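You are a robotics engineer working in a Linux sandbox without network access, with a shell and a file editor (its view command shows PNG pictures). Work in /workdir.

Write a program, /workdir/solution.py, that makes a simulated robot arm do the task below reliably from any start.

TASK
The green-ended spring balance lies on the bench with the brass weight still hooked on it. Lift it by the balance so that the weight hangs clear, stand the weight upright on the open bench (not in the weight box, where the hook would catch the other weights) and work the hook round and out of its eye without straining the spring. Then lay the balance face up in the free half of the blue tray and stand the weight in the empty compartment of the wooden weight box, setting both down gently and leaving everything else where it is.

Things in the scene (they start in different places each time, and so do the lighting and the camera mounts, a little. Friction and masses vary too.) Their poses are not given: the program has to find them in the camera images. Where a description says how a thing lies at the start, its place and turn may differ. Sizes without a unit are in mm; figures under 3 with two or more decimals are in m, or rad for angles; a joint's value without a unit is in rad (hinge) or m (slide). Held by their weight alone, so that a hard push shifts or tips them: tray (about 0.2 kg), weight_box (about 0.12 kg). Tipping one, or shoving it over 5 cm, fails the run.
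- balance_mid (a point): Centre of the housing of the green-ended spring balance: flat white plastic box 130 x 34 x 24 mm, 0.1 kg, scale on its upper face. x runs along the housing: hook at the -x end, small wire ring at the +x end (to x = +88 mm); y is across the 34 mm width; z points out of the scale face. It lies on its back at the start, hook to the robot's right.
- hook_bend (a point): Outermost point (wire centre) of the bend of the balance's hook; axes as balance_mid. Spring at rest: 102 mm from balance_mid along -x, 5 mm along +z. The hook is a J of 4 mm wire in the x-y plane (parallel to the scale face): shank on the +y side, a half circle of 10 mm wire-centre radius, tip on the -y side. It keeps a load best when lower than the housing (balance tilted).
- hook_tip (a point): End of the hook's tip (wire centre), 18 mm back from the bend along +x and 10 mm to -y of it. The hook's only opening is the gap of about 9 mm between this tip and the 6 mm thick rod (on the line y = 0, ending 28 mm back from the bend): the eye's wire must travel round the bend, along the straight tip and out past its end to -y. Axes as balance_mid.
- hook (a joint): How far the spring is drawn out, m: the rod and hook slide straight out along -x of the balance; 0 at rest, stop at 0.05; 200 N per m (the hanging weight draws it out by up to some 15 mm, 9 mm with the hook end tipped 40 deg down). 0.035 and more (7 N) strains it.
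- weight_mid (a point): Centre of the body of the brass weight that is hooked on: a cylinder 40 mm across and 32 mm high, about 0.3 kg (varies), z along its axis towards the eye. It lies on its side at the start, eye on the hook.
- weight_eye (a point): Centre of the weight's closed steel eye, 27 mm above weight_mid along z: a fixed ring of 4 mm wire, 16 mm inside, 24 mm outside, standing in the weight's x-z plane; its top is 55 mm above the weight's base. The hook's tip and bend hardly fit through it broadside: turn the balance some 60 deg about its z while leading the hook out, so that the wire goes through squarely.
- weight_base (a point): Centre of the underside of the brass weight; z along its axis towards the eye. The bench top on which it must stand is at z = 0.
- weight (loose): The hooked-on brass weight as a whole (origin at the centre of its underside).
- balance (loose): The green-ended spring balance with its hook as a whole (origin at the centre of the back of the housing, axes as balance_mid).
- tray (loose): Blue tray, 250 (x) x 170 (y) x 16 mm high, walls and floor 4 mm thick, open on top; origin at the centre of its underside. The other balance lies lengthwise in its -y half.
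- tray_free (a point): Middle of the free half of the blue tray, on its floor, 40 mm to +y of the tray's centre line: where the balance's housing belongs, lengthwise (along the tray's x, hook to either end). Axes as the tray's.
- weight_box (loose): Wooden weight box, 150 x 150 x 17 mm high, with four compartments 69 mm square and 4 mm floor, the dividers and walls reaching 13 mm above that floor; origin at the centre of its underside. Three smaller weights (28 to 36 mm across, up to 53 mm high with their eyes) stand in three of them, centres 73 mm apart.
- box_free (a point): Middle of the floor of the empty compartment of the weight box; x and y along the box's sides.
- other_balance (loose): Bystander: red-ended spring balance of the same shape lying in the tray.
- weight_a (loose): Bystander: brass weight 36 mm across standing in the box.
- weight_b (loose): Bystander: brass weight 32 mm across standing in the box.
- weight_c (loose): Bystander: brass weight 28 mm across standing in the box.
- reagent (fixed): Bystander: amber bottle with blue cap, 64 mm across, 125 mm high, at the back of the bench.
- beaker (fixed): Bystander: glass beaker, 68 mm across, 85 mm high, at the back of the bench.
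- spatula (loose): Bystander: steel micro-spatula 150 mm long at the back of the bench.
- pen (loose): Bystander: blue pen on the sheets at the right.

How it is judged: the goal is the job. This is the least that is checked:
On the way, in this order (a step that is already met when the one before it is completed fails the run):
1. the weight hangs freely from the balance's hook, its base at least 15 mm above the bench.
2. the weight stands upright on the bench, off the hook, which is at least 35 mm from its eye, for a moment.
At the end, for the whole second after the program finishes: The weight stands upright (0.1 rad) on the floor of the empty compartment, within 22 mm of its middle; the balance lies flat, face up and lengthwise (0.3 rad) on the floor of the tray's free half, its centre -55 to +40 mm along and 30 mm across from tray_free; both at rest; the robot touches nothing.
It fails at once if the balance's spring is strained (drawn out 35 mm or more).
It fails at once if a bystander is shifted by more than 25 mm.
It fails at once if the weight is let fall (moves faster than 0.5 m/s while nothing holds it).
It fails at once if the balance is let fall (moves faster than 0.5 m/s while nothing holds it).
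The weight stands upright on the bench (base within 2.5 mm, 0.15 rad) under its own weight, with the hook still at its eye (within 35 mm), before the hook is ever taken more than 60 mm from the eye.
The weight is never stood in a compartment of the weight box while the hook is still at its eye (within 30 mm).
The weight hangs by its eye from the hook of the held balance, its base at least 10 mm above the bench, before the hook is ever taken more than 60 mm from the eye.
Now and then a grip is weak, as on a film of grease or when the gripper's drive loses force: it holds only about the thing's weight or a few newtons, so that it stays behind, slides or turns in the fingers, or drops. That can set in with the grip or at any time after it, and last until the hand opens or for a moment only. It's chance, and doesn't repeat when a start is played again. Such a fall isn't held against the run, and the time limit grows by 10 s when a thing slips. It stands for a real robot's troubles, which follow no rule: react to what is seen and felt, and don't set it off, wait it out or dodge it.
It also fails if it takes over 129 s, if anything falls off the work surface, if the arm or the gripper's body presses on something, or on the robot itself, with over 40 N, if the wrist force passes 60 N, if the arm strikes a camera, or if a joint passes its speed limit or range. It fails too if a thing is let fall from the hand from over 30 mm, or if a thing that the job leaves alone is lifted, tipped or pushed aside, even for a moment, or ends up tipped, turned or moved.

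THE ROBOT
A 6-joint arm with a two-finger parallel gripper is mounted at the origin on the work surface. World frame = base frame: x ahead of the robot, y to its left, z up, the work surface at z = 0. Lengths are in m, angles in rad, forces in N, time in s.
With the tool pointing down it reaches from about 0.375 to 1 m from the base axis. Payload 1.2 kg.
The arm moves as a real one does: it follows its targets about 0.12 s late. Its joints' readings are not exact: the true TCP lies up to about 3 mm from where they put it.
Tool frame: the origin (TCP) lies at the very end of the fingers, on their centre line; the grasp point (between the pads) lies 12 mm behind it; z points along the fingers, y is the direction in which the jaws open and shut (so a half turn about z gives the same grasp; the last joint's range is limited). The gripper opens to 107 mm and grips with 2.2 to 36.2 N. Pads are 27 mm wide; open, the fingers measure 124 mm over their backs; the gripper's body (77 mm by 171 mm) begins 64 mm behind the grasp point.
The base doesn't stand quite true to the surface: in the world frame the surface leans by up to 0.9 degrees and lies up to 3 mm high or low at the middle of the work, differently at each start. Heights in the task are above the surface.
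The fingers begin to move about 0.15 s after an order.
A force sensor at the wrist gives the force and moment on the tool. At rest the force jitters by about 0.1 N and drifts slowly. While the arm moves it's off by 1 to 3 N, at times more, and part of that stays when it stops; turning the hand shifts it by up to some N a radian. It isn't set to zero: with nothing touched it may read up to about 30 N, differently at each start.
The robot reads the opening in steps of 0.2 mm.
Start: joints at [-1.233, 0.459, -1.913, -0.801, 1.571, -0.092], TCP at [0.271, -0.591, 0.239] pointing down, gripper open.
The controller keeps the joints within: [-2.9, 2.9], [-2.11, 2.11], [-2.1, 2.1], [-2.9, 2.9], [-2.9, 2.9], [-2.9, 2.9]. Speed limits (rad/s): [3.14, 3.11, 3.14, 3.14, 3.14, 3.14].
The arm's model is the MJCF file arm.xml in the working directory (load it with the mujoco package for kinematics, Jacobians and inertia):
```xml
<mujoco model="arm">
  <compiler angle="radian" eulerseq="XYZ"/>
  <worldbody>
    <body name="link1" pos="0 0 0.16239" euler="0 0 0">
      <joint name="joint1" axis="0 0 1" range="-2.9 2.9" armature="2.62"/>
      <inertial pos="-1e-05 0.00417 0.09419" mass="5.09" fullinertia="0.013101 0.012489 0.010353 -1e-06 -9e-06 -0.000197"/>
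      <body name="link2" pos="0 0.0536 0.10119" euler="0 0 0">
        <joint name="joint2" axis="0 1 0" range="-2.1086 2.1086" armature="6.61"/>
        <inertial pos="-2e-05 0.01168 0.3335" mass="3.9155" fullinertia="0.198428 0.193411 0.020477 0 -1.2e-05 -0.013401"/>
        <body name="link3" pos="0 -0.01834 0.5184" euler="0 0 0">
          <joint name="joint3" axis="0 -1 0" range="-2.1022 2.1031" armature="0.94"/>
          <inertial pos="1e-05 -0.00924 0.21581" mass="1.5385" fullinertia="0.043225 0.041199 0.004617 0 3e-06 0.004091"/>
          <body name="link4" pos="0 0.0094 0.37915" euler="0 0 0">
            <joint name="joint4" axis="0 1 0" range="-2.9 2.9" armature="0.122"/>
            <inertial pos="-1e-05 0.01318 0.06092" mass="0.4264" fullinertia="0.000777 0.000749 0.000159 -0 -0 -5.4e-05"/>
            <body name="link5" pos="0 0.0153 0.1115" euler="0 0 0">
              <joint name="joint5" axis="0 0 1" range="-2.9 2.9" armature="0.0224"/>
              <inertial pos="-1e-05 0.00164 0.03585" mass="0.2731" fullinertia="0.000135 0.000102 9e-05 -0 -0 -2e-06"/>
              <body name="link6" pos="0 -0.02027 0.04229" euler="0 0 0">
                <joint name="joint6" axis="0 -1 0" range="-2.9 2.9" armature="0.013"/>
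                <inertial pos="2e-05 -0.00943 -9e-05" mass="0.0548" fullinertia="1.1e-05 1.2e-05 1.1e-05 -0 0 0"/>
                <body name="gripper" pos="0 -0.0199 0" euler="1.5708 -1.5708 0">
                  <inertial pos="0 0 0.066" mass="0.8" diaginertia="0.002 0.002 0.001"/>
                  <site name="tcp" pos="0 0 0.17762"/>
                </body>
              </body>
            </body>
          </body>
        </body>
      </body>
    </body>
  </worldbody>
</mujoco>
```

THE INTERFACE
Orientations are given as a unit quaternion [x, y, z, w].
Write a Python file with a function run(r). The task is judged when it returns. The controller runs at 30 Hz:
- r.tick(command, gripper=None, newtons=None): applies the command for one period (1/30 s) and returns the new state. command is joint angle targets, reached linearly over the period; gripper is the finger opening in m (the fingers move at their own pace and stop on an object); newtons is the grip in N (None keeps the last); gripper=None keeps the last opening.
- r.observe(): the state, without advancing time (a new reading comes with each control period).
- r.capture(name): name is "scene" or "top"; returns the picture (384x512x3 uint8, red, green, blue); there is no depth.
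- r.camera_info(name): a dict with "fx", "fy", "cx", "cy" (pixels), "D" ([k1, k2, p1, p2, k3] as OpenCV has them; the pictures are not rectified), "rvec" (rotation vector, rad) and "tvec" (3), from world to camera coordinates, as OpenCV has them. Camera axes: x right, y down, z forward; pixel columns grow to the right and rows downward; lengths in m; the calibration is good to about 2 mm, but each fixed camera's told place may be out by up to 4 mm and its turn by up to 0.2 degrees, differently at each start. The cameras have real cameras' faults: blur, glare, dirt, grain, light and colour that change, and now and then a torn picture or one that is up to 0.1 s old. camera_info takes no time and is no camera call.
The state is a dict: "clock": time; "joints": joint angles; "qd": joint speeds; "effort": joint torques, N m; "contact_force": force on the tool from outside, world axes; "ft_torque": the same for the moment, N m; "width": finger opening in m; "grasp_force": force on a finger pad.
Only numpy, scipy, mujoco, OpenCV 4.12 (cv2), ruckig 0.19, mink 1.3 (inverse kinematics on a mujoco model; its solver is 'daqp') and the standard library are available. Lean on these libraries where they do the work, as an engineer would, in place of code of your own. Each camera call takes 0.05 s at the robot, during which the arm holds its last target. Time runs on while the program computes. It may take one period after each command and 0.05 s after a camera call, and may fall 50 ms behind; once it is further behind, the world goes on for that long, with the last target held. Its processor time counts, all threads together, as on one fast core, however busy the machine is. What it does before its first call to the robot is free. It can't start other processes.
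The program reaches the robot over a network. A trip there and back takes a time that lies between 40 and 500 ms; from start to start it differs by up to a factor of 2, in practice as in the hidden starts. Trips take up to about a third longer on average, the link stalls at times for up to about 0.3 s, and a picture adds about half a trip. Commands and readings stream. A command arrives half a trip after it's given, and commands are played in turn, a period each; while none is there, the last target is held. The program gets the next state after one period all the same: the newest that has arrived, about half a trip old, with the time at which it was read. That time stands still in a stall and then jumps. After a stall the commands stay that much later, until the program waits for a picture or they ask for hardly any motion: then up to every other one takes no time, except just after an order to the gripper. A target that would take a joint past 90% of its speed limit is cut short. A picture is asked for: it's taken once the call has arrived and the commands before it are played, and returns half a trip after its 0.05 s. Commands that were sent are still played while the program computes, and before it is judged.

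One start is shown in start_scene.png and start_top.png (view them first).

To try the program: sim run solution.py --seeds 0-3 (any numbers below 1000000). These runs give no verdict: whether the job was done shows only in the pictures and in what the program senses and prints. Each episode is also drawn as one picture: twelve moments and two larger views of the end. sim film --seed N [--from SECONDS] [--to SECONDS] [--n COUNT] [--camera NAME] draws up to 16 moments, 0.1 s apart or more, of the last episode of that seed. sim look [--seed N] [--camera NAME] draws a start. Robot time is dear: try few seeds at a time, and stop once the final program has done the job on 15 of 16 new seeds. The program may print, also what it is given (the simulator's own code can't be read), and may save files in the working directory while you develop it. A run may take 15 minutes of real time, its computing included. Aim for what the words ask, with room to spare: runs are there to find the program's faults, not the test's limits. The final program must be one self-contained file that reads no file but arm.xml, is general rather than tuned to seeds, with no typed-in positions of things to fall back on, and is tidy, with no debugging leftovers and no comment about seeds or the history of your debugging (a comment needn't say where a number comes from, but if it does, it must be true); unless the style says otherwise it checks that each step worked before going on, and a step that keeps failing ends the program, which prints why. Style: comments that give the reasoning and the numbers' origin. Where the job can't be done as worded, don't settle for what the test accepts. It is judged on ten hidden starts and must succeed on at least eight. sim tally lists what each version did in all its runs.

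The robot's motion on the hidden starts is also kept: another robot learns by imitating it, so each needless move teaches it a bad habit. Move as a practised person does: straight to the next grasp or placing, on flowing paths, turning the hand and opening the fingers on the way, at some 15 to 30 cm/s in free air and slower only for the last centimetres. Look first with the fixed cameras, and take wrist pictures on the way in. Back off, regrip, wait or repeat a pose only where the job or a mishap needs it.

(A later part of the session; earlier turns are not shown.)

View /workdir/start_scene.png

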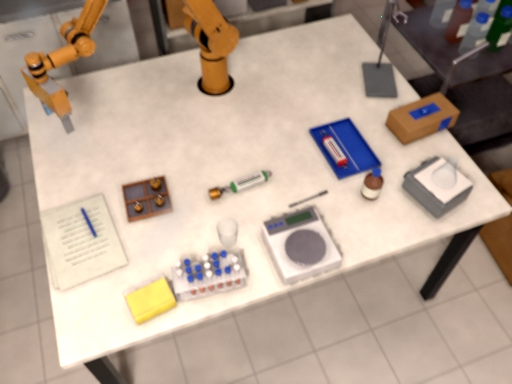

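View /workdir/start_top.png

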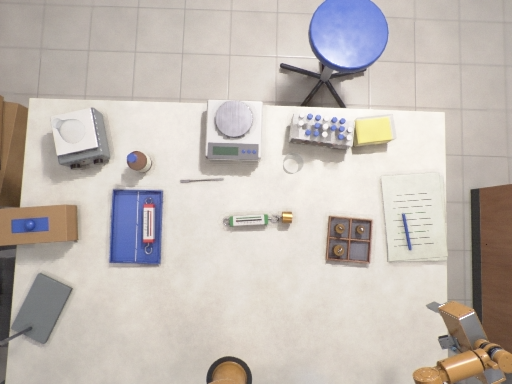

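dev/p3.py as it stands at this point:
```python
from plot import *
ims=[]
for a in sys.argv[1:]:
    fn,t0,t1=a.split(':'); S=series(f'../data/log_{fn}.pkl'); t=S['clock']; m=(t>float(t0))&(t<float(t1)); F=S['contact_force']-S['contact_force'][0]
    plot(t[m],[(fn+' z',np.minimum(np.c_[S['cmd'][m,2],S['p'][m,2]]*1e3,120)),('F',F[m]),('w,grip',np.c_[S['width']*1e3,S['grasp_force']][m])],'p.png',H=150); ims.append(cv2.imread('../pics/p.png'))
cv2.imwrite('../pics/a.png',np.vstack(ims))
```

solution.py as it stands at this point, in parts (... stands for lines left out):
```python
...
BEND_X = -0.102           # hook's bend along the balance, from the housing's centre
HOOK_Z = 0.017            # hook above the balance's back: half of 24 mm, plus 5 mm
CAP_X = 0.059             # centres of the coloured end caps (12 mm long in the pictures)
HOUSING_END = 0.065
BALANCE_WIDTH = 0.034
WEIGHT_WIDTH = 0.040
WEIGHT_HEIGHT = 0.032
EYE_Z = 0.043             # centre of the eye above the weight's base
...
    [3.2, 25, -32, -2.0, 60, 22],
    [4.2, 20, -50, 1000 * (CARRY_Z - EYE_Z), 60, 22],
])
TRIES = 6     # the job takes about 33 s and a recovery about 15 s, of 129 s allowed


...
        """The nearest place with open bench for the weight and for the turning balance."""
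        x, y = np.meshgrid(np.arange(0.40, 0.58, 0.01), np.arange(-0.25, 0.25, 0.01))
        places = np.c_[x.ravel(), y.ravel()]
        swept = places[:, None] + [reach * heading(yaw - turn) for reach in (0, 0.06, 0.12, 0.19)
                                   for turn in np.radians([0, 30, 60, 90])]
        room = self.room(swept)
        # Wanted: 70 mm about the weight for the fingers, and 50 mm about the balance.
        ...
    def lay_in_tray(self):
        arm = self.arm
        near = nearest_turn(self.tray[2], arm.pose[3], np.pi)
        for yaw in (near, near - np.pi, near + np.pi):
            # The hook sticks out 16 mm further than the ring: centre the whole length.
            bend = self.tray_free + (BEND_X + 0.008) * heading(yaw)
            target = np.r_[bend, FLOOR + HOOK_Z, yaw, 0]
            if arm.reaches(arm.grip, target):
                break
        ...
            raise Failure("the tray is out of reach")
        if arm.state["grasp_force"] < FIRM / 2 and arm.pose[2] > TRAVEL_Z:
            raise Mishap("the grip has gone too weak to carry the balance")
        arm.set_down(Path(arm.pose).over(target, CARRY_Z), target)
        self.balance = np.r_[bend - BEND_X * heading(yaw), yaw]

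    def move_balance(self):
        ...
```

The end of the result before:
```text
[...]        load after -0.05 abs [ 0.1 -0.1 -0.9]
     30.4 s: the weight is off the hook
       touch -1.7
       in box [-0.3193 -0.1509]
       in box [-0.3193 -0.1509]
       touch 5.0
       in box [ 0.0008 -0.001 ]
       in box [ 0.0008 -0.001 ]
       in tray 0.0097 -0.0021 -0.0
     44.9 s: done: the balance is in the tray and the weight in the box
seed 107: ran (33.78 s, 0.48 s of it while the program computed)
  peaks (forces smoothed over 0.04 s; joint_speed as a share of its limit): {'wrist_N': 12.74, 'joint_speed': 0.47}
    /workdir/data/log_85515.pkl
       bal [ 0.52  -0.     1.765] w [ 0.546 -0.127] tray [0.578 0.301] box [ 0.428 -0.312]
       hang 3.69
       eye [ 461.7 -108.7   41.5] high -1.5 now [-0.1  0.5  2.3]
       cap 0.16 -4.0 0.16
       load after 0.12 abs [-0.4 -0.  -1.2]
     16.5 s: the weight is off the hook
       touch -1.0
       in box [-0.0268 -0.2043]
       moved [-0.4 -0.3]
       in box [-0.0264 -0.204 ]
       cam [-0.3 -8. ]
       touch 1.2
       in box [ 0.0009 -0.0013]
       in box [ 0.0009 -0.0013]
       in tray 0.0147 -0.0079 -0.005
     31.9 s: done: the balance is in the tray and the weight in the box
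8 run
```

```bash
cd /workdir/dev; python p3.py 97094:15:32 05378:4:22; ls ../pics | grep _105
```

View /workdir/pics/a.png

```text
film_55_105.png
```

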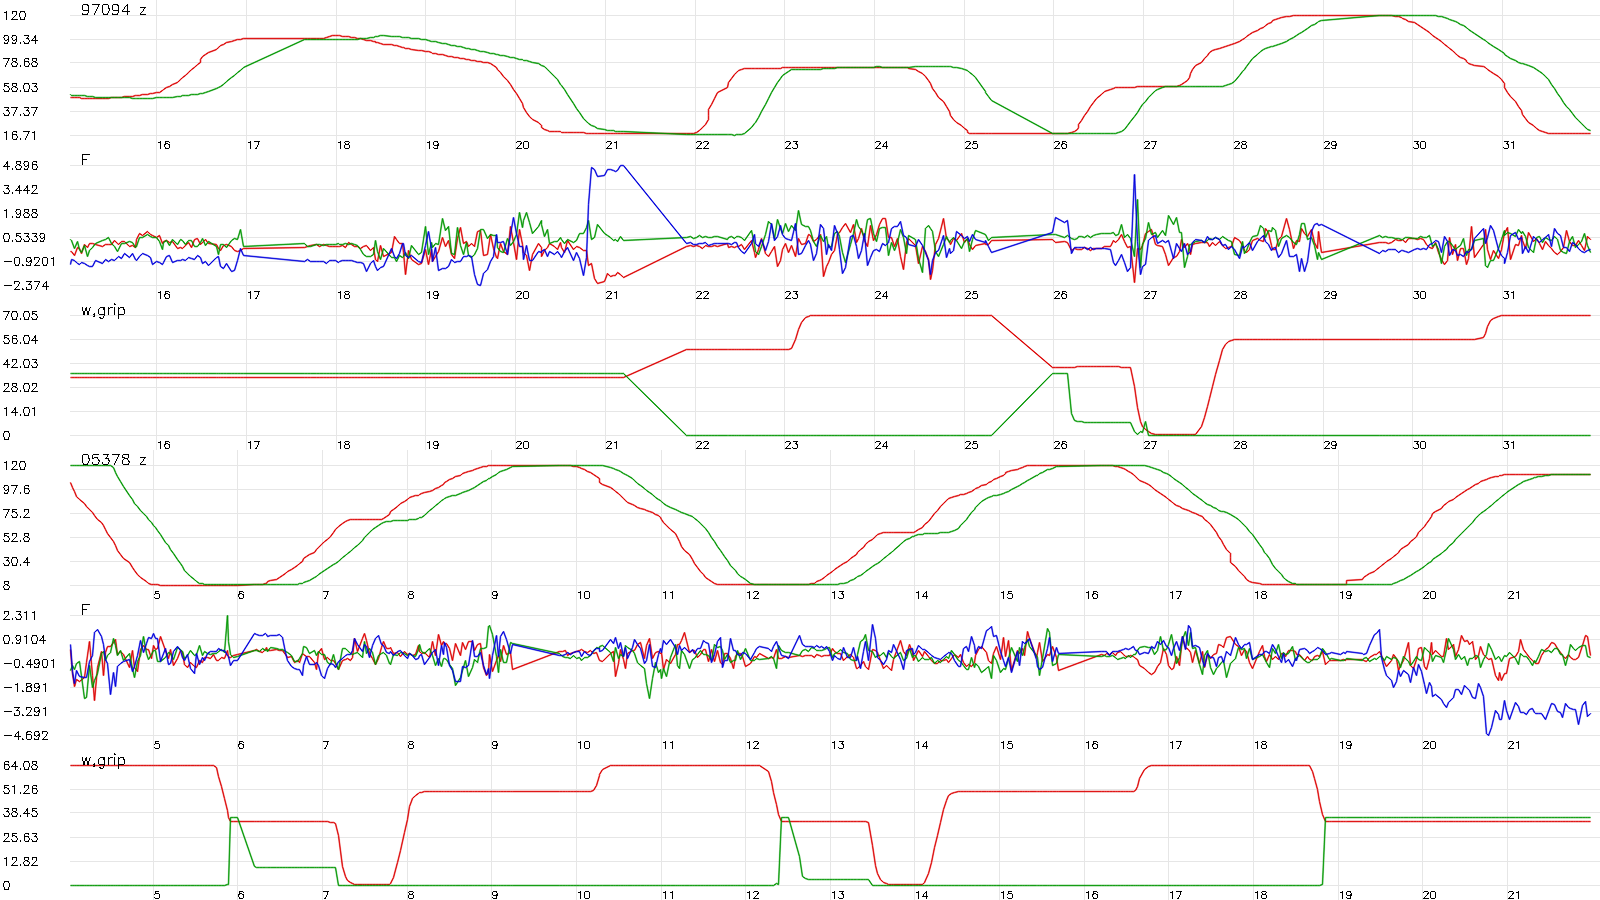

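```bash
cd /workdir; python - <<'E'
import re
s=open('solution.py').read()
def rep(a,b):
    global s
    assert s.count(a)==1,a
    s=s.replace(a,b)
rep('''        for yaw in (near, near - np.pi, near + np.pi):
            # The hook sticks out 16 mm further than the ring: centre the whole length.
            bend = self.tray_free + (BEND_X + 0.008) * heading(yaw)
''','''        # Lying 5 mm nearer the centre line leaves the opening finger 12 mm to the wall.
        middle = self.tray_free - 0.005 * heading(self.tray[2] + np.pi / 2)
        for yaw in (near, near - np.pi, near + np.pi):
            # The hook sticks out 16 mm further than the ring: centre the whole length.
            bend = middle + (BEND_X + 0.008) * heading(yaw)
''')
rep('''        arm.set_down(Path(arm.pose).over(target, CARRY_Z), target)
''','''        # A tray that reaches back among the glassware is entered in a curve, from the front.
        beyond = max(middle[0] + BALANCE_LENGTH / 2 - OPEN_BENCH_X, 0)
        path = Path(arm.pose).over(target - [beyond, 0, 0, 0, 0], CARRY_Z)
        arm.set_down(path.to(at_height(target, CARRY_Z), FREE, 0.6), target)
''')
rep("HOUSING_END = 0.065\n","HOUSING_END = 0.065\nBALANCE_LENGTH = 0.192    # from the hook to the ring\n")
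rep("for reach in (0, 0.06, 0.12, 0.19)\n","\n                                   for reach in np.linspace(0, BALANCE_LENGTH, 4)\n")
s=s.replace("turn) \n","turn)\n")
rep("TRIES = 6     # the job takes about 33 s and a recovery about 15 s, of 129 s allowed","TRIES = 8     # the job takes about 33 s and a recovery 7 to 15 s, of 129 s allowed")
open('dev/sol_dev.py','w').write(s)
s=''.join(l for l in s.splitlines(True) if '# DEV' not in l)
open('solution.py','w').write(s)
E
cat solution.py | head -330; awk 'length>100{print FILENAME": "FNR}' solution.py
```

```bash
cd /workdir; sleep 1; sed -n '331,$p' solution.py
```

```text
"""Unhook a brass weight from a spring balance and put both away.

The top camera finds the things to a few millimetres. It cannot resolve the hook in the eye
(3.4 mm a pixel, and the hand is in the way), so that part goes by feel: a hanging weight
centres itself under the hook, the wrist force tells where it lands, and from there the hook
is led out along a path that forgives the remaining error.

A pose is [x, y, z, yaw, tilt]: a point fixed to the hand, and axes like the balance's
(x along the housing, y across the jaws). Positive tilt lowers the -x end, the hook's.
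Units are m, rad, N and s.
"""
import os
from collections import deque

import cv2
import mink
import mujoco
import numpy as np
import ruckig
from scipy.interpolate import PchipInterpolator
from scipy.spatial.transform import Rotation

cv2.setNumThreads(1)
MODEL = mujoco.MjModel.from_xml_path(
    "arm.xml" if os.path.exists("arm.xml") else "/workdir/arm.xml")
PERIOD = 1 / 30
DELAY = 0.7               # from a command to its reading: a trip of up to 0.5 s plus the arm's lag
UP = np.array([0, 0, 1.0, 0, 0])

# Sizes from the task description.
BEND_X = -0.102           # hook's bend along the balance, from the housing's centre
HOOK_Z = 0.017            # hook above the balance's back: half of 24 mm, plus 5 mm
CAP_X = 0.059             # centres of the coloured end caps (12 mm long in the pictures)
HOUSING_END = 0.065
BALANCE_LENGTH = 0.192    # from the hook to the ring
BALANCE_WIDTH = 0.034
WEIGHT_WIDTH = 0.040
WEIGHT_HEIGHT = 0.032
EYE_Z = 0.043             # centre of the eye above the weight's base
EYE_PLAY = 0.006          # a 4 mm wire can move this far from the centre of the 16 mm eye
WEIGHT_LOAD = 2.9         # 0.3 kg
SPRING = 200.0
FLOOR = 0.004             # of both tray and box
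CELL_OFFSET = 0.0365      # compartment centres from the box's centre
TRAY_HALF = (0.125, 0.085)
BOX_HALF = (0.075, 0.075)

# A grip is [x, y, z, lean]: the TCP seen from the point that poses refer to, and the hand's
# tilt against the thing's.
NO_GRIP = np.zeros(4)
# The bench may be 3 mm high and the TCP 3 mm low, so the fingertips stay 8 mm above it.
TIP_CLEARANCE = 0.008
# Seen from the hook's bend. Gripping 40 mm towards the hook more than halves the load's twist
# on the pads, and still leaves the eye room to pass the fingers.
BALANCE_GRIP = np.array([-0.040 - BEND_X, 0, TIP_CLEARANCE - HOOK_Z, 0])
# Seen from the weight's base: the fingertips stay above the box's 13 mm dividers.
WEIGHT_GRIP = np.array([0, 0, 0.018, 0])
FIRM = 36.0     # all the gripper has; neither thing is fragile
LOOSE = 5.0     # lets a thing that has turned in the fingers swivel flat again

HANG_TILT = np.radians(30)    # keeps the eye seated in the bend
CARRY_Z = 0.088               # the bend's height: the weight hangs 35 mm clear, and the
                              # level housing passes 16 mm over the standing weight's eye
TRAVEL_Z = 0.075              # passes 18 mm over the tallest weight in the box
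OPEN_BENCH_X = 0.65           # the back of the bench, beyond this, belongs to the glassware
TOUCH = 3.0                   # three times the force reading's scatter in slow motion

# Limits of speed, acceleration and jerk.
FREE = (0.30, 0.7, 4.0)
NEAR = (0.12, 0.4, 3.0)
# Each acceleration ramp lasts 0.42 s, the measured period of the weight's swing on the hook,
# and so leaves no swing behind.
HANGING = (0.15, 0.25, 0.6)
HOIST = (0.06, 0.12, 0.3)

# Leading the hook out. The balance turns about 60 deg clockwise, so that the straight tip
# lies squarely in the eye, backs the tip out, and lets the eye's wire leave through the gap.
# The bend sinks meanwhile, which keeps the tip of the tilted hook at the eye's widest part.
# The numbers come from optimising this path in a MuJoCo model of hook and eye, with errors of
# up to 9 mm in the grip and 45 deg in the eye's twist.
# Columns: time; eye centre from the bend, level, along and across the balance (mm); bend above
# the eye centre (mm); turn and tilt (deg).
UNHOOK = np.array([
    [1.2, 6, -9, -2.0, 57, 25],
    [1.9, 16, -13, -4.5, 60, 22],
    [2.6, 24, -21, -6.0, 60, 22],
    [3.2, 25, -32, -2.0, 60, 22],
    [4.2, 20, -50, 1000 * (CARRY_Z - EYE_Z), 60, 22],
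])
TRIES = 8     # the job takes about 33 s and a recovery 7 to 15 s, of 129 s allowed


class Failure(Exception):
    """The job cannot go on."""


class Mishap(Exception):
    """A step went wrong, but may be tried again after a fresh look."""


def heading(yaw):
    return np.array([np.cos(yaw), np.sin(yaw)])


def rot2(yaw):
    return np.column_stack([heading(yaw), heading(yaw + np.pi / 2)])


def axes(pose):
    return Rotation.from_euler("ZY", [pose[3], -pose[4]]).as_matrix()


def nearest_turn(angle, near, period):
    """The angle's equivalent, modulo period, that is closest to near."""
    return near + (angle - near + period / 2) % period - period / 2


def at_height(pose, z):
    return np.r_[pose[:2], z, pose[3:]]


def bend_of(balance):
    return balance[:2] + BEND_X * heading(balance[2])


def cap_places(balance):
    return balance[:2] + np.outer([-CAP_X, CAP_X], heading(balance[2]))


def regripped(pose, old, new):
    """The same placing of the hand, expressed for another grip."""
    turned = np.r_[pose[:4], pose[4] + old[3] - new[3]]
    turned[:3] += axes(pose) @ old[:3] - axes(turned) @ new[:3]
    return turned


# ---------------------------------------------------------------------------------- seeing

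BENCH = (0.26, 0.80, -0.54, 0.54)   # x and y range searched: what the hand can reach in front
CELL = 0.002                        # of the plan views, finer than either camera's pixels


def rect(x, y, half_x, half_y):
    return (abs(x) < half_x) & (abs(y) < half_y)


class Shape:
    """How a thing looks from above in one colour; paint(x, y) draws it in its own frame."""

    def __init__(self, name, colour, height, radius, symmetry, least_match, paint):
        self.name, self.colour, self.height = name, colour, height
        self.radius, self.least_match = radius, least_match
        n = round(radius / CELL)
        fine = (np.arange(4 * (2 * n + 1)) - (4 * n + 1.5)) * CELL / 4
        drawn = paint(*np.meshgrid(fine, fine, indexing="ij")).astype(np.float32)
        drawn = cv2.resize(drawn, None, fx=0.25, fy=0.25, interpolation=cv2.INTER_AREA)
        self.image = cv2.GaussianBlur(drawn, (0, 0), 1.2)
        self.round = symmetry == 0
        yaws = [0.0] if self.round else np.arange(0, symmetry, np.radians(6))
        self.coarse = [(yaw, self.turned(yaw)[::2, ::2].copy()) for yaw in yaws]

    def turned(self, yaw):
        n = len(self.image) // 2
        turn = cv2.getRotationMatrix2D((n, n), np.degrees(yaw), 1)
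        return cv2.warpAffine(self.image, turn, self.image.shape)


def paint_caps(x, y):
    return rect(abs(x) - CAP_X, y, 0.006, BALANCE_WIDTH / 2)


def paint_box(x, y):
    """Walls and three weights; the empty compartment is the one at +x, +y."""
    u, v = abs(x) - CELL_OFFSET, abs(y) - CELL_OFFSET
    walls = rect(x, y, *BOX_HALF) & ~rect(u, v, 0.0345, 0.0345)
    return walls + 0.6 * ((np.hypot(u, v) < 0.016) & ((x < 0) | (y < 0)))


BALANCE = Shape("balance", "green", 0.022, 0.076, np.pi, 0.6, paint_caps)
OTHER_BALANCE = Shape("other balance", "red", 0.026, 0.076, np.pi, 0.6, paint_caps)
TRAY = Shape("tray", "blue", 0.012, 0.160, np.pi, 0.7, lambda x, y: rect(x, y, *TRAY_HALF))
BOX = Shape("weight box", "wood", 0.017, 0.112, 2 * np.pi, 0.55, paint_box)
WEIGHT = Shape("weight", "brass", 0.028, 0.032, 0, 0.75,
               lambda x, y: np.hypot(x, y) < WEIGHT_WIDTH / 2)
LYING_WEIGHT = Shape("lying weight", "brass", 0.028, 0.036, np.pi, 0.5,
                     lambda x, y: rect(x, y, WEIGHT_HEIGHT / 2, WEIGHT_WIDTH / 2))


def around(xy, reach):
    return xy[0] - reach, xy[0] + reach, xy[1] - reach, xy[1] + reach


def camera_place(info):
    return -cv2.Rodrigues(np.asarray(info["rvec"], float))[0].T @ info["tvec"]


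class View:
    """One picture, split into the colours that mark the things."""

    def __init__(self, picture, info, arm_outline):
        self.info = info
        rgb = picture.astype(np.float32)
        # The bench is near white and fills most of the area: it sets the white balance.
        white = np.median(self.plan(rgb, BENCH, 0, 8 * CELL).reshape(-1, 3), axis=0)
        r, g, b = cv2.split(rgb / np.maximum(white, 1))
        colours = {"green": g - np.maximum(r, b), "blue": b - np.maximum(r, g), "red": r - g,
                   "wood": np.minimum(r - g, 0.25), "brass": np.minimum(r, 1.3 * g) - b}
        self.red = r
        self.colours = {name: np.maximum(image, 0) for name, image in colours.items()}
        # The arm is painted much the colour of brass, so it is blotted out.
        centres, radii = arm_outline
        sizes = info["fx"] * radii / np.linalg.norm(centres - camera_place(info), axis=1)
        for pixel, size in zip(np.clip(self.project(centres), -2000, 2000), sizes):
            cv2.circle(self.colours["brass"], pixel.astype(int).tolist(), int(size), 0, cv2.FILLED)

    def project(self, points):
        i = self.info
        matrix = np.array([[i["fx"], 0, i["cx"]], [0, i["fy"], i["cy"]], [0, 0, 1]])
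        pixels = cv2.projectPoints(points.reshape(-1, 3), i["rvec"], i["tvec"], matrix, i["D"])[0]
        return pixels.reshape(points.shape[:-1] + (2,)).astype(np.float32)

    def plan(self, image, area, height, cell):
        """Resample the picture on a level plane: rows along x, columns along y."""
        rows, cols = (round((hi - lo) / cell) + 1 for lo, hi in (area[:2], area[2:]))
        # The projection is smooth, so every 8th cell is projected and the rest interpolated.
        x, y = np.meshgrid(area[0] + (8 * np.arange(rows // 8 + 3) - 4.5) * cell,
                           area[2] + (8 * np.arange(cols // 8 + 3) - 4.5) * cell, indexing="ij")
        pixels = self.project(np.dstack([x, y, np.full_like(x, height)]))
        pixels = cv2.resize(pixels, None, fx=8, fy=8)[8:8 + rows, 8:8 + cols]
        return cv2.remap(image, pixels[..., 0], pixels[..., 1], cv2.INTER_LINEAR,
                         borderMode=cv2.BORDER_REPLICATE)

    def find(self, shape, area=BENCH, avoid=None):
        """[x, y, yaw] of the shape's best match centred in the area, or None if it is poor.

        avoid(points) marks places that are not to be considered.
        """
        colour, pad = self.colours[shape.colour], shape.radius
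        plan = self.plan(colour, np.add(area, [-pad, pad, -pad, pad]), shape.height, 2 * CELL)
        size = np.subtract(plan.shape, shape.coarse[0][1].shape) + 1
        places = np.dstack(np.indices(size)) * 2 * CELL + [area[0], area[2]]
        allowed = 1 if avoid is None else ~avoid(places)
        candidates = []
        for yaw, template in shape.coarse:
            # Likeness alone would also accept a faint stain, so contrast counts as well.
            likeness = cv2.matchTemplate(plan, template, cv2.TM_CCOEFF_NORMED)
            contrast = cv2.matchTemplate(plan, template, cv2.TM_CCOEFF)
            score = likeness * np.sqrt(np.maximum(contrast, 0)) * allowed
            candidates.append((score.max(), *places.reshape(-1, 2)[score.argmax()], yaw))
        _, x, y, yaw = max(candidates)

        margin = 10
        plan = self.plan(colour, around((x, y), pad + margin * CELL), shape.height, CELL)
        motion = cv2.MOTION_TRANSLATION if shape.round else cv2.MOTION_EUCLIDEAN
        try:
            match, warp = cv2.findTransformECC(
                shape.turned(yaw), plan, np.float32([[1, 0, margin], [0, 1, margin]]), motion,
                (cv2.TERM_CRITERIA_COUNT | cv2.TERM_CRITERIA_EPS, 30, 1e-4), None, 1)
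        except cv2.error:
            return None
        if match < shape.least_match:
            return None
        n = len(shape.image) // 2
        dy, dx = (warp @ [n, n, 1] - n - margin) * CELL
        return np.array([x + dx, y + dy, yaw + np.arctan2(warp[0, 1], warp[0, 0])])

    def colour_at(self, colour, points):
        pixels = self.project(points)[None]
        smooth = cv2.GaussianBlur(self.colours[colour], (0, 0), 1.0)
        return cv2.remap(smooth, pixels[..., 0], pixels[..., 1], cv2.INTER_LINEAR)[0]

    def fallen_towards(self, place):
        """Which way the eye of the weight at this place points if it lies; None if it stands."""
        # A standing weight's eye dims its middle, in colour or, under glare, in brightness.
        # In the pictures that came to under 0.9 of the rim, and over 1.0 for a lying one.
        radius = np.hypot(*(np.indices((41, 41)) - 20))
        for image in (self.colours["brass"], self.red):
            top = self.plan(image, around(place, 0.020), 0.036, 0.001)
            if top[radius < 5].mean() < 0.95 * top[(radius > 9) & (radius < 15)].mean():
                return None
        outline = self.find(LYING_WEIGHT, around(place, 0.008))
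        if outline is None:
            return None
        # The outline is nearly square; of its four sides, the eye's shows the finest detail.
        detail = abs(self.red - cv2.GaussianBlur(self.red, (0, 0), 1.2))
        return max(outline[2] + np.arange(4) * np.pi / 2, key=lambda side: self.plan(
            detail, around(outline[:2] + 0.030 * heading(side), 0.006), 0.020, CELL).mean())


def distance_from(thing, half, points):
    """Distance of points from the rectangular outline of a thing at [x, y, yaw]; 0 inside."""
    local = (points - thing[:2]) @ rot2(thing[2])
    return np.linalg.norm(np.maximum(abs(local) - half, 0), axis=-1)


# ---------------------------------------------------------------------------------- moving

def stroke(length, pace):
    """Jerk-limited progress from 0 to 1 over a length: (function of time, duration)."""
    limits = ruckig.InputParameter(1)
    limits.current_position, limits.target_position = [0.0], [length]
    limits.max_velocity, limits.max_acceleration, limits.max_jerk = ([v] for v in pace)
    profile = ruckig.Trajectory(1)
    ruckig.Ruckig(1).calculate(limits, profile)
    duration = profile.duration
    return lambda t: profile.at_time(np.clip(t, 0, duration))[0][0] / length, duration


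class Path:
    """Straight strokes that overlap in time, so that the corners are rounded."""
    TURN_ARM = 0.22     # turns are paced as the wrist's travel, this far from the fingertips

    def __init__(self, start):
        self.start, self.end = start.copy(), start.copy()
        self.strokes, self.duration = [], 0.0

    def add(self, change, pace, begin):
        length = max(np.linalg.norm(change[:3]), self.TURN_ARM * np.linalg.norm(change[3:]))
        if length > 1e-4:
            progress, duration = stroke(length, pace)
            self.strokes.append((begin, progress, change))
            self.end, self.duration = self.end + change, max(self.duration, begin + duration)
        return self

    def to(self, target, pace, overlap=0.0):
        return self.add(target - self.end, pace, max(self.duration - overlap, 0))

    def over(self, target, height):
        """Rise to a height and cross to above the target, turning on the way."""
        self.to(at_height(self.end, max(height, self.end[2])), FREE)
```

```text
        return self.to(at_height(target, height), FREE, 0.3)

    def __call__(self, t):
        return self.start + sum(change * progress(t - begin)
                                for begin, progress, change in self.strokes)


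class Arm:
    """Streams poses to the robot and watches its readings."""
    # In the wrist posture of the start, the elbow's limit keeps the upright hand beyond 0.61 m.
    # With the wrist folded back (joint 4 positive, joint 5 negative) it covers 0.33 to 0.72 m.
    # These are joints 2 to 5 in the middle of that range.
    FOLDED = np.array([0.9, -1.5, 2.3, -np.pi / 2])
    # Of the two equal grasps, this one keeps joint 6 near the middle of its range.
    TOOL_AXES = np.diag([-1.0, 1.0, -1.0])
    JOINT_MARGIN = np.array([0.1, 0.1, 0.05, 0.15, 0.1, 0.1])

    def __init__(self, robot):
        self.robot = robot
        self.model = mink.Configuration(MODEL)
        self.tool_task = mink.FrameTask("tcp", "site", 1.0, 0.3)
        self.limits = [mink.ConfigurationLimit(MODEL, min_distance_from_limits=0.02)]
        self.state = robot.observe()
        self.q = np.array(self.state["joints"])
        self.grip = NO_GRIP
        self.pose = self.measured()
        self.forces = deque([np.array(self.state["contact_force"])], maxlen=9)
        self.unloaded = self.force()    # the sensor's reading with nothing held
        self.held_width = None          # of the thing that should be between the fingers
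        self.order, self.order_in = {}, 0

    # Kinematics.

    def solve(self, pose, grip, q, steps, tasks=None):
        """Joints for a pose, starting from q, and the error that is left."""
        tasks = tasks or [self.tool_task]
        hand = regripped(pose, grip, NO_GRIP)
        tasks[0].set_target(mink.SE3.from_rotation_and_translation(
            mink.SO3.from_matrix(axes(hand) @ self.TOOL_AXES), hand[:3]))
        self.model.update(q)
        for _ in range(steps):
            change = mink.solve_ik(self.model, tasks, 1.0, "daqp", 1e-5, limits=self.limits)
            self.model.integrate_inplace(change, 1.0)
        return self.model.q.copy(), np.linalg.norm(tasks[0].compute_error(self.model))

    def joints_for(self, pose, grip):
        """Folded-wrist joints for a pose, or None if it is out of comfortable reach."""
        azimuth = np.arctan2(pose[1], pose[0])
        seed = np.r_[azimuth, self.FOLDED, np.clip(azimuth - pose[3], -2.8, 2.8)]
        q, error = self.solve(pose, grip, seed, 8)
        inside = np.all(abs(q) < MODEL.jnt_range[:, 1] - self.JOINT_MARGIN)
        return q if error < 1e-3 and inside else None

    def reaches(self, grip, *poses):
        return all(self.joints_for(pose, grip) is not None for pose in poses)

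    def measured(self):
        """The pose at the time of the newest reading."""
        self.model.update(np.array(self.state["joints"]))
        tcp = self.model.get_transform_frame_to_world("tcp", "site")
        frame = tcp.rotation().as_matrix() @ self.TOOL_AXES
        yaw = nearest_turn(np.arctan2(frame[1, 0], frame[0, 0]), np.pi / 4, 2 * np.pi)
        return regripped(np.r_[tcp.translation(), yaw, np.arcsin(frame[2, 0])], NO_GRIP, self.grip)

    def refer_to(self, grip):
        """Let poses refer to another point of the hand; nothing moves."""
        self.pose, self.grip = regripped(self.pose, self.grip, grip), grip

    def outline(self, q):
        """Centres and radii of balls that cover the arm at these joints."""
        self.model.update(q)
        data = self.model.data
        shoulder, elbow, wrist, _, flange = data.xpos[2:7]
        tcp, left, jaws = data.site_xpos[0], data.xmat[3, 1::3], data.site_xmat[0, 1::3]
        body = tcp - 0.11 * data.site_xmat[0, 2::3]
        # Ends and radius of each part, judged from the pictures.
        parts = [(shoulder, elbow, 0.09), (elbow - 0.03 * left, elbow + 0.09 * left, 0.10),
                 (elbow - 0.04 * left, wrist - 0.04 * left, 0.05),
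                 (wrist, wrist - 0.08 * left, 0.045), (wrist, flange, 0.045), (flange, tcp, 0.04),
                 (body - 0.06 * jaws, body + 0.06 * jaws, 0.055)]
        return (np.vstack([np.linspace(a, b, 8) for a, b, _ in parts]),
                np.repeat([radius for _, _, radius in parts], 8))

    def sight_clearance(self, q, camera, places):
        """How far the arm, at these joints, stays off a camera's sight of places on the bench."""
        centres, radii = self.outline(q)
        rays = np.c_[places, np.zeros(len(places))] - camera
        rays /= np.linalg.norm(rays, axis=1, keepdims=True)
        return np.min(np.linalg.norm(np.cross(centres - camera, rays[:, None]), axis=2) - radii)

    # Sensing.

    def force(self, samples=9):
        return np.median(list(self.forces)[-samples:], axis=0)

    def load(self):
        """The weight of whatever the hand carries."""
        return self.unloaded[2] - self.force()[2]

    def holding(self):
        return self.held_width is not None and abs(self.state["width"] - self.held_width) < 0.004

    def trouble(self):
        if self.held_width is not None and not self.holding():
            return "the thing has left the fingers"
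        if np.linalg.norm(self.force(2) - self.unloaded) > 25:
            return "the hand has run into something"
        return None

    # Motion.

    def fingers(self, after=0.0, **order):
        """Give the gripper an order along with a coming joint command."""
        self.order, self.order_in = order, round(after / PERIOD)

    def send(self, q):
        self.q = q
        self.state = self.robot.tick(q, **(self.order if self.order_in == 0 else {}))
        self.order_in -= 1
        self.forces.append(np.array(self.state["contact_force"]))

    def step(self, pose):
        q, error = self.solve(pose, self.grip, self.q, 2)
        if error > 0.03:
            raise Failure(f"the hand cannot reach {pose.round(3)}")
        self.pose = pose.copy()
        self.send(q)

    def wait(self, seconds):
        for _ in range(round(seconds / PERIOD)):
            self.send(self.q)

    def follow(self, path, duration=None, until=None, guarded=True):
        """Play a path. True if until(t) ended it early; trouble brakes it and is raised."""
        duration = path.duration if duration is None else duration
        for t in np.arange(1, np.ceil(duration / PERIOD) + 1) * PERIOD:
            self.step(path(t))
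            if until and until(t):
                return True
            trouble = guarded and self.trouble()
            if trouble:
                for later in np.cumsum([0.8, 0.6, 0.4, 0.2]) * PERIOD:
                    self.step(path(t + later))
                raise Mishap(trouble)
        return False

    def swing_in(self, target, grip):
        """Go from the start to a grasp, folding the wrist over on the way."""
        tcp = regripped(target, grip, NO_GRIP)
        # The fingertips follow an arc about the base, which keeps the elbow off its limit.
        start, end = (np.array([np.hypot(*p[:2]), np.arctan2(p[1], p[0])])
                      for p in (self.pose, tcp))
        length = np.hypot(end[0] - start[0], (end[1] - start[1]) * (end[0] + start[0]) / 2)
        across, duration = stroke(length, FREE)
        # Half way the hand lies level, with its body below the TCP, so it sinks late.
        sink = Path(self.pose).to(at_height(self.pose, TRAVEL_Z), (0.15, 0.4, 3.0))
        sink_from = max(duration - sink.duration - 0.1, 0)
        sink.to(at_height(self.pose, tcp[2]), NEAR, 0.35)
        # The wrist's joints turn evenly; the other three keep the fingertips on their path.
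        tasks = [mink.FrameTask("tcp", "site", 1.0, 0.0),
                 mink.PostureTask(MODEL, [0, 0, 0, 1.0, 1.0, 1.0])]
        first, goal = self.q.copy(), self.joints_for(target, grip)
        for t in np.arange(PERIOD, sink_from + sink.duration + PERIOD, PERIOD):
            radius, azimuth = start + (end - start) * across(t)
            point = np.r_[radius * heading(azimuth), sink(t - sink_from)[2], tcp[3:]]
            tasks[1].set_target(first + (goal - first) * across(t))
            self.send(self.solve(point, NO_GRIP, self.q, 3, tasks)[0])
        self.pose, self.grip = target.copy(), grip

    def feel_down(self, path, velocity, depth, rise):
        """Follow a path that runs out into a creep, until the upward force grows by rise.

        Returns the pose at which that was felt, or None after creeping down by depth.
        """
        blend = 0.3
        begin = max(path.duration - blend, 0)
        end = begin + blend + depth / -velocity[2]
        before = deque([self.force()[2]], maxlen=20)
        trail = deque(maxlen=3)

        def creeping(t):
            late = np.clip(t, begin, end) - begin
            return path(t) + velocity * (late - blend * (1 - np.exp(-late / blend)))

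        def felt(t):
            # The reading is only quiet enough once the hand has slowed for the last 8 mm.
            pose = self.measured()
            if t < begin or pose[2] > path.end[2] + 0.008:
                before.append(self.forces[-1][2])
                return False
            trail.append((pose, self.forces[-1][2] - np.median(before)))
            return len(trail) == trail.maxlen and all(extra > rise for _, extra in trail)

        return trail[0][0] if self.follow(creeping, end + DELAY, felt) else None

    def come_down_on(self, grasp, wary):
        """Cross to a grasp and sink onto it; if wary, stop where the fingers meet anything."""
        path = Path(self.pose).over(grasp, TRAVEL_Z - self.grip[2])
        if not wary:
            self.follow(path.to(grasp, NEAR, 0.3))
            return
        touch = self.feel_down(path.to(grasp + 0.016 * UP, NEAR, 0.3), -0.009 * UP, 0.016, TOUCH)
        if touch is not None:
            self.follow(Path(self.pose).to(touch + 0.002 * UP, NEAR), guarded=False)
            self.wait(DELAY)

    def close(self):
        self.fingers(gripper=0.0, newtons=FIRM)
        self.wait(0.1)

    def confirm_grip(self, width):
        """Wait until the fingers have closed, which must be on a thing of this width."""
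        widths = deque(maxlen=3)
        for _ in range(round(1.5 / PERIOD)):
            self.send(self.q)
            widths.append(self.state["width"])
            if self.state["grasp_force"] < 0.5:
                self.unloaded = self.force()
            elif len(widths) == 3 and np.ptp(widths) < 0.0005 and widths[-1] < width + 0.004:
                break
        self.held_width = width
        if not self.holding():
            raise Mishap(f"the fingers closed to {1000 * self.state['width']:.0f} mm")

    def release(self):
        """Open 8 mm a side, which fits beside the tray's wall and between the weights."""
        self.fingers(gripper=max(self.held_width or 0, self.state["width"]) + 0.016)
        self.held_width = None
        self.wait(0.25)

    def set_down(self, path, target):
        """Lower the held thing until it touches, near the target's height, and let go.

        Returns how far above the target it touched.
        """
        # A lean of 0.9 deg over 0.35 m and the TCP's error make the height uncertain by 8 mm.
        # The touch is reported about 0.5 s late and the arm yields 1 mm to some 6 N, so
        # creeping at 5 mm/s keeps the push near 15 N.
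        path.to(target + 0.008 * UP, NEAR, 0.35)
        touch = self.feel_down(path, -0.005 * UP, 0.024, TOUCH)
        if touch is None:
            raise Mishap("nothing was felt under the thing")
        self.release()
        return touch[2] - target[2]


# --------------------------------------------------------------------------------- the job

class Job:
    """Knows where the things are, as last seen or felt, and does the next step that is due."""

    def __init__(self, robot):
        self.robot = robot
        self.arm = Arm(robot)
        self.top_camera = camera_place(robot.camera_info("top"))
        self.first_try = True
        # What is known of the weight:
        self.hooked = True          # it is on the hook
        self.hoisted = False        # it should be hanging from the hook
        self.weight_seen = True     # its place comes from a picture rather than from feel
        self.fallen = None          # which way its eye points, if it lies on its side
        self.placed = False         # it has been set down in the box
        self.landed_high = False    # and touched there suspiciously early
        self.balance, self.weight, self.box, self.tray = self.survey()
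        self.first_yaw = self.balance[2]
        self.compartment = self.box[:2] + rot2(self.box[2]) @ [CELL_OFFSET, CELL_OFFSET]
        self.tray_free = self.tray[:2] + rot2(self.tray[2]) @ [0, 0.040]

    def say(self, text):
        print(f"{self.arm.state['clock']:5.1f} s: {text}")

    # Looking.

    def view(self, camera="top"):
        return View(self.robot.capture(camera), self.robot.camera_info(camera),
                    self.arm.outline(self.arm.q))

    def hidden(self, places):
        return self.arm.sight_clearance(self.arm.q, self.top_camera, places) < WEIGHT_WIDTH / 2

    def locate(self, shape, view, **where):
        """Find a thing in the view, failing that in a new one, then with the other camera."""
        for camera in (None, "top", "scene"):
            found = (self.view(camera) if camera else view).find(shape, **where)
            if found is not None:
                return found
        raise Failure(f"the {shape.name} cannot be seen")

    def survey(self):
        """Balance, weight, box and tray. A picture may be torn, so two have to agree."""
        last = None
        for _ in range(TRIES):
            view = self.view()
            balance = self.locate(BALANCE, view)
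            balance[2] = nearest_turn(balance[2], np.pi / 2, np.pi)     # hook to the right
            weight = self.locate(WEIGHT, view, area=around(bend_of(balance), 0.05))
            box = self.locate(BOX, view)
            tray = self.locate(TRAY, view)
            other = self.locate(OTHER_BALANCE, view, area=around(tray, 0.07))
            if (other[:2] - tray[:2]) @ heading(tray[2] + np.pi / 2) > 0:
                tray[2] += np.pi                # the other balance marks the -y half
            places = np.array([balance, box, tray])[:, :2]
            if last is not None and abs(places - last).max() < 0.003:
                return balance, weight[:2], box, tray
            last = places
        raise Failure("the pictures do not agree on where the things are")

    def locate_weight(self, view, reach):
        def other_weights(points):
            return ((distance_from(self.box, BOX_HALF, points) == 0)
                    & (np.linalg.norm(points - self.compartment, axis=-1) > CELL_OFFSET))
        found = view.find(WEIGHT, around(self.weight, reach), other_weights)
        if found is None:
            open_bench = (BENCH[0], OPEN_BENCH_X + 0.02, *BENCH[2:])
            found = self.locate(WEIGHT, view, area=open_bench, avoid=other_weights)
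< truncated lines 316-411 >
...ge(0.40, 0.58, 0.01), np.arange(-0.25, 0.25, 0.01))
        places = np.c_[x.ravel(), y.ravel()]
        swept = places[:, None] + [reach * heading(yaw - turn)
                                   for reach in np.linspace(0, BALANCE_LENGTH, 4)
                                   for turn in np.radians([0, 30, 60, 90])]
        room = self.room(swept)
        # Wanted: 70 mm about the weight for the fingers, and 50 mm about the balance.
        lack = (2 * np.maximum(0.07 - room[:, 0], 0) + np.maximum(0.05 - room, 0).max(axis=1)
                + 2 * np.maximum(swept[..., 0] - OPEN_BENCH_X, 0).max(axis=1))
        cost = np.linalg.norm(places - self.arm.pose[:2], axis=1) + 5 * lack
        for place in places[np.argsort(cost)[:200]]:
            # 30 mm nearer the base allows for the hook's travel while it is led out.
            turned = np.r_[place - [0.03, 0], EYE_Z, yaw - np.radians(60), np.radians(25)]
            hanging = np.r_[place, CARRY_Z, yaw, HANG_TILT]
            if self.arm.reaches(self.arm.grip, turned, hanging):
                return hanging
        raise Failure("there is no room on the bench to stand the weight")

    def hoist(self, place):
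        """Lift the weight, straight up so that it does not roll, and bring it over the place."""
        arm = self.arm
        tops = (np.r_[arm.pose[:2], CARRY_Z, arm.pose[3], tilt]
                for tilt in np.linspace(HANG_TILT, 0, 5))
        top = next((p for p in tops if arm.reaches(arm.grip, p)), at_height(arm.pose, CARRY_Z))
        # The tilt leads, so the hook is already the lower end when it takes the load.
        path = Path(arm.pose).to(at_height(top, 0.04), NEAR).to(top, HOIST, 0.9)
        self.hoisted = True
        arm.follow(path.to(place, HANGING, 0.4))

    def weight_hangs(self):
        """Balance and weight are 3.9 N; the balance alone, or with the weight resting, far less."""
        arm = self.arm
        if arm.load() < 3.0:
            arm.wait(DELAY)     # for readings of the hand at rest
        if arm.load() > 3.0:
            return True
        if not self.check_seated():
            raise Mishap("the weight does not hang on the balance")
        # The balance is as it should be. Unless a mishap has unhooked the weight, the low
        # reading is the sensor's drift; the landing will confirm that.
        return self.first_try or arm.load() > 2.2

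    def stand_weight(self):
        """Lower the hanging weight onto the bench; returns the centre of its eye."""
        arm = self.arm
        stretch = WEIGHT_LOAD * np.sin(HANG_TILT) / SPRING * axes(arm.pose)[:, 0]
        landing = EYE_Z + EYE_PLAY + stretch[2]
        path = Path(arm.pose).to(at_height(arm.pose, landing + 0.008), HOIST)
        # The hook draws back into the housing as the load comes off, so the hand gives way
        # towards it. At 12 mm/s the link's delay carries the hook to the middle of the eye.
        velocity = 0.012 * np.r_[-0.5 * heading(arm.pose[3]), -1, 0, 0]
        touch = arm.feel_down(path, velocity, 0.022, WEIGHT_LOAD / 2)
        if touch is None:
            raise Mishap("the weight was not felt to land")

        # A grip 10 mm off along the tilted housing, and the bench's lean, explain up to 10 mm.
        high = touch[2] - (landing - stretch[2] / 2)
        if abs(high) > 0.013:
            raise Mishap("the balance has turned in the fingers")
        eye = touch[:3] - stretch / 2 - [0, 0, EYE_PLAY]
        self.weight, self.weight_seen = eye[:2], False
        self.hoisted, self.fallen = False, None
        return eye

    def lead_hook_out(self, eye):
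        """True if the hook has risen clear without the weight."""
        arm = self.arm
        poses = [arm.pose]
        for _, along, across, above, turn, tilt in UNHOOK:
            yaw = arm.pose[3] - np.radians(turn)
            poses.append(np.r_[eye[:2] - rot2(yaw) @ [along, across] / 1000,
                               eye[2] + above / 1000, yaw, np.radians(tilt)])
        # Repeating the end poses makes the shape-preserving spline start and end at rest.
        times = np.r_[-1, 0, UNHOOK[:, 0], UNHOOK[-1, 0] + 1]
        path = PchipInterpolator(times, [poses[0], *poses, poses[-1]])
        # Turning the hand shifts the force reading, so the one to compare with is taken after
        # the turn: 1.8 to 2.8 s along, allowing for the link's delay.
        readings = []
        arm.follow(path, UNHOOK[-1, 0], lambda t: readings.append(arm.forces[-1][2]))
        self.check_seated()
        arm.wait(0.1)
        lifted = np.median(readings[round(1.8 / PERIOD):round(2.8 / PERIOD)]) - arm.force(3)[2]
        return lifted < WEIGHT_LOAD / 2

    def unhook(self):
        arm = self.arm
        place = self.standing_place(arm.pose[3])
        self.hoist(place)
        if not self.weight_hangs():
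            return
        for _ in range(3):
            if self.lead_hook_out(self.stand_weight()):
                return
            self.say("the weight is still on the hook")
            self.hoisted = True
            arm.follow(Path(arm.pose).to(place, HANGING))
        raise Mishap("the hook does not come out")

    def lay_in_tray(self):
        arm = self.arm
        near = nearest_turn(self.tray[2], arm.pose[3], np.pi)
        # Lying 5 mm nearer the centre line leaves the opening finger 12 mm to the wall.
        middle = self.tray_free - 0.005 * heading(self.tray[2] + np.pi / 2)
        for yaw in (near, near - np.pi, near + np.pi):
            # The hook sticks out 16 mm further than the ring: centre the whole length.
            bend = middle + (BEND_X + 0.008) * heading(yaw)
            target = np.r_[bend, FLOOR + HOOK_Z, yaw, 0]
            if arm.reaches(arm.grip, target):
                break
        else:
            raise Failure("the tray is out of reach")
        if arm.state["grasp_force"] < FIRM / 2 and arm.pose[2] > TRAVEL_Z:
            raise Mishap("the grip has gone too weak to carry the balance")
        # A tray that reaches back among the glassware is entered in a curve, from the front.
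        beyond = max(middle[0] + BALANCE_LENGTH / 2 - OPEN_BENCH_X, 0)
        path = Path(arm.pose).over(target - [beyond, 0, 0, 0, 0], CARRY_Z)
        arm.set_down(path.to(at_height(target, CARRY_Z), FREE, 0.6), target)
        self.balance = np.r_[bend - BEND_X * heading(yaw), yaw]

    def move_balance(self):
        self.take_balance()
        if self.hooked:
            self.unhook()
            self.hooked = self.hoisted = False
            self.say("the weight is off the hook")
        self.lay_in_tray()
        # The hook may have nudged the weight. If the arm hides it, where it landed will do.
        if not self.weight_in_box() and not self.hidden([self.weight]):
            self.locate_weight(self.view(), 0.08)

    # The weight.

    def plan_weight_grip(self):
        """The grip, the grasp and the placing for the weight, which may be held from any side."""
        floor = FLOOR * (distance_from(self.box, BOX_HALF, self.weight) == 0)
        start, end = (np.arctan2(y, x) for x, y in (self.weight, self.compartment))
        target = np.r_[self.compartment, FLOOR, end, 0]
        # For a far compartment the hand leans back towards the base: that lengthens its reach
        # and keeps its body off the glassware. Beyond 30 deg the body would near the weights.
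        least = np.interp(np.hypot(*self.compartment), [0.56, 0.66], [0, 25])
        for lean in np.radians(np.linspace(least, 30, 4)):
            grip = WEIGHT_GRIP + [0, 0, 0, lean]
            if self.arm.reaches(grip, target, at_height(target, TRAVEL_Z)):
                for turn in (0, 0.5, -0.5, 1.0, -1.0):
                    grasp = np.r_[self.weight, floor, start + turn, 0]
                    if self.arm.reaches(grip, grasp, at_height(grasp, TRAVEL_Z)):
                        return grip, grasp, target
        raise Failure("the weight or its compartment is out of reach")

    def camera_error(self):
        """How far the top camera's places are off the arm's, judged by the balance in the tray.

        The errors can add up to nearly all of the weight's 14.5 mm of room in its compartment.
        The picture is taken while the fingers close on the weight.
        """
        if self.hidden(cap_places(self.balance)):
            return np.zeros(2)
        seen = self.view().find(BALANCE, around(self.balance, 0.02))
        if seen is None or np.linalg.norm(seen[:2] - self.balance[:2]) > 0.018:
            return np.zeros(2)
        # The error shows twice: in this picture, and in where along its length it was gripped.
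        twice = np.eye(2) - np.outer(heading(self.balance[2]), heading(self.first_yaw))
        error = np.linalg.solve(twice, seen[:2] - self.balance[:2])
        # Part of it differs across the bench; trials showed about 0.7 of it at the box.
        return 0.7 * np.clip(error, -0.010, 0.010)

    def move_weight(self):
        arm = self.arm
        grip, grasp, target = self.plan_weight_grip()
        self.placed = False
        by_box = distance_from(self.box, BOX_HALF, self.weight) < 0.045
        arm.refer_to(grip)
        # The fingers open on the way, once they are clear of the tray.
        arm.fingers(after=0.6, gripper=WEIGHT_WIDTH + (0.018 if by_box else 0.030))
        arm.come_down_on(grasp, wary=by_box)
        arm.refer_to(grip + [0, 0, arm.pose[2] - grasp[2], 0])
        arm.close()
        error = self.camera_error() if self.first_try else np.zeros(2)
        arm.confirm_grip(WEIGHT_WIDTH)
        target[:2] -= error
        if self.weight_seen:
            # The same error has put it off centre along the pads; across them it is centred.
            target[:2] += (error @ heading(grasp[3])) * heading(target[3])

        self.landed_high = arm.set_down(self.carry_weight(target), target) > 0.006
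        self.weight, self.placed = self.compartment, True

    def carry_weight(self, target):
        """The path to above a target: low, and up only to pass over the other weights."""
        low = 0.040     # well over the box's wall and the balances in the tray
        corners = CELL_OFFSET * np.array([[-1, 1], [1, -1], [-1, -1]])
        others = self.box[:2] + corners @ rot2(self.box[2]).T
        path = Path(self.arm.pose).over(target, target[2] + low - FLOOR)
        times = np.arange(0, path.duration, PERIOD)
        way = np.array([path(t)[:2] for t in times])
        # 65 mm: the largest of them, a finger beside the carried one, and 10 mm to spare.
        near = np.linalg.norm(way[:, None] - others, axis=2).min(axis=1) < 0.065
        if near.any():
            # The climb takes 0.6 s; its tail end may fall into the spare distance.
            path.add((TRAVEL_Z - low) * UP, FREE, max(times[near.argmax()] - 0.6, 0))
        return path

    def right_weight(self):
        """Stand a fallen weight up again, by a quarter turn about the jaws' axis."""
        arm = self.arm
        if distance_from(self.box, BOX_HALF, self.weight) == 0:
            raise Failure("the weight has fallen on its side in the box")
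        yaw = nearest_turn(self.fallen, np.arctan2(self.weight[1], self.weight[0]), np.pi)
        eye_side = np.sign(np.cos(self.fallen - yaw))
        # Poses refer to the weight's axis, 3 mm towards the eye: that leaves the tilted
        # fingertips 6 mm above the bench both when it lies and when it stands.
        grip = np.array([0, 0, -0.006, 0])
        grasp = np.r_[self.weight + 0.003 * heading(self.fallen), WEIGHT_WIDTH / 2, yaw, 0]
        if not arm.reaches(grip, grasp):
            raise Failure("the fallen weight is out of reach")
        arm.refer_to(grip)
        arm.fingers(after=0.3, gripper=WEIGHT_WIDTH + 0.024)
        arm.come_down_on(grasp, wary=True)
        arm.close()
        arm.confirm_grip(WEIGHT_WIDTH)

        # The hand needs room and reach to lean 45 deg each way, so the weight is first laid
        # on the freest part of the bench, square to the arm.
        places = np.c_[np.full(21, 0.5), np.linspace(-0.2, 0.2, 21)]
        place = places[np.argmax(self.room(places))]
        across = nearest_turn(np.arctan2(place[1], place[0]) + np.pi / 2, yaw, np.pi)
        lying = np.r_[place, WEIGHT_WIDTH / 2, across, 0]
        arm.set_down(self.carry_weight(lying), lying)
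        self.weight = place

        lean = eye_side * np.array([0, 0, 0, 0, np.pi / 4])
        arm.follow(Path(arm.pose).to(at_height(lying, arm.pose[2] + 0.003) - lean, NEAR))
        arm.close()
        arm.confirm_grip(WEIGHT_WIDTH)
        standing = at_height(lying, WEIGHT_HEIGHT / 2 + 0.003) + lean
        arm.set_down(Path(arm.pose).over(standing, 0.045), standing)

    # Mishaps.

    def let_go(self):
        """Put down whatever is still in the fingers, and note where to look for it."""
        arm = self.arm
        width, where = arm.held_width, arm.measured()
        if arm.holding():
            # A hoisted balance has swivelled hook down; drawing the hand back lays it flat.
            back = 0.035 * self.hoisted * heading(arm.pose[3])
            rest = FLOOR * (distance_from(self.tray, TRAY_HALF, where[:2]) == 0)
            rest += TIP_CLEARANCE - arm.grip[2]
            low = np.r_[arm.pose[:2] + back, min(arm.pose[2], rest + 0.028), arm.pose[3], 0]
            path = Path(arm.pose).to(low, NEAR)
            # The grip is loosened when nothing can fall far: at once if it already rests.
            resting = self.hoisted and arm.load() < 2.2
            arm.fingers(after=0 if resting else max(path.duration - 0.4, 0), newtons=LOOSE)
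            try:
                arm.feel_down(path, -0.012 * UP, low[2] - rest, TOUCH)
            except Mishap as mishap:
                self.say(str(mishap))
            where = arm.pose
        if width == BALANCE_WIDTH:
            self.balance = np.r_[where[:2] - BEND_X * heading(where[3]), where[3]]
        if width == WEIGHT_WIDTH or self.hoisted:
            self.weight = where[:2]
        self.hoisted = False
        arm.release()

    def run(self):
        for _ in range(TRIES):
            try:
                if self.hooked or not self.balance_in_tray():
                    self.move_balance()
                if self.fallen is not None:
                    self.right_weight()
                elif not self.weight_in_box():
                    self.move_weight()
                self.look(leeway=0.005)
            except Mishap as mishap:
                self.say(str(mishap))
                self.let_go()
                self.look(leeway=0.05)
            if self.fallen is None and self.weight_in_box() and self.balance_in_tray():
                self.say("done: the balance is in the tray and the weight in the box")
                return
            self.first_try = False
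        raise Failure(f"the things are still not in their places after {TRIES} tries")


def run(r):
    try:
        Job(r).run()
    except Failure as failure:
        print(f"stopped: {failure}")
```

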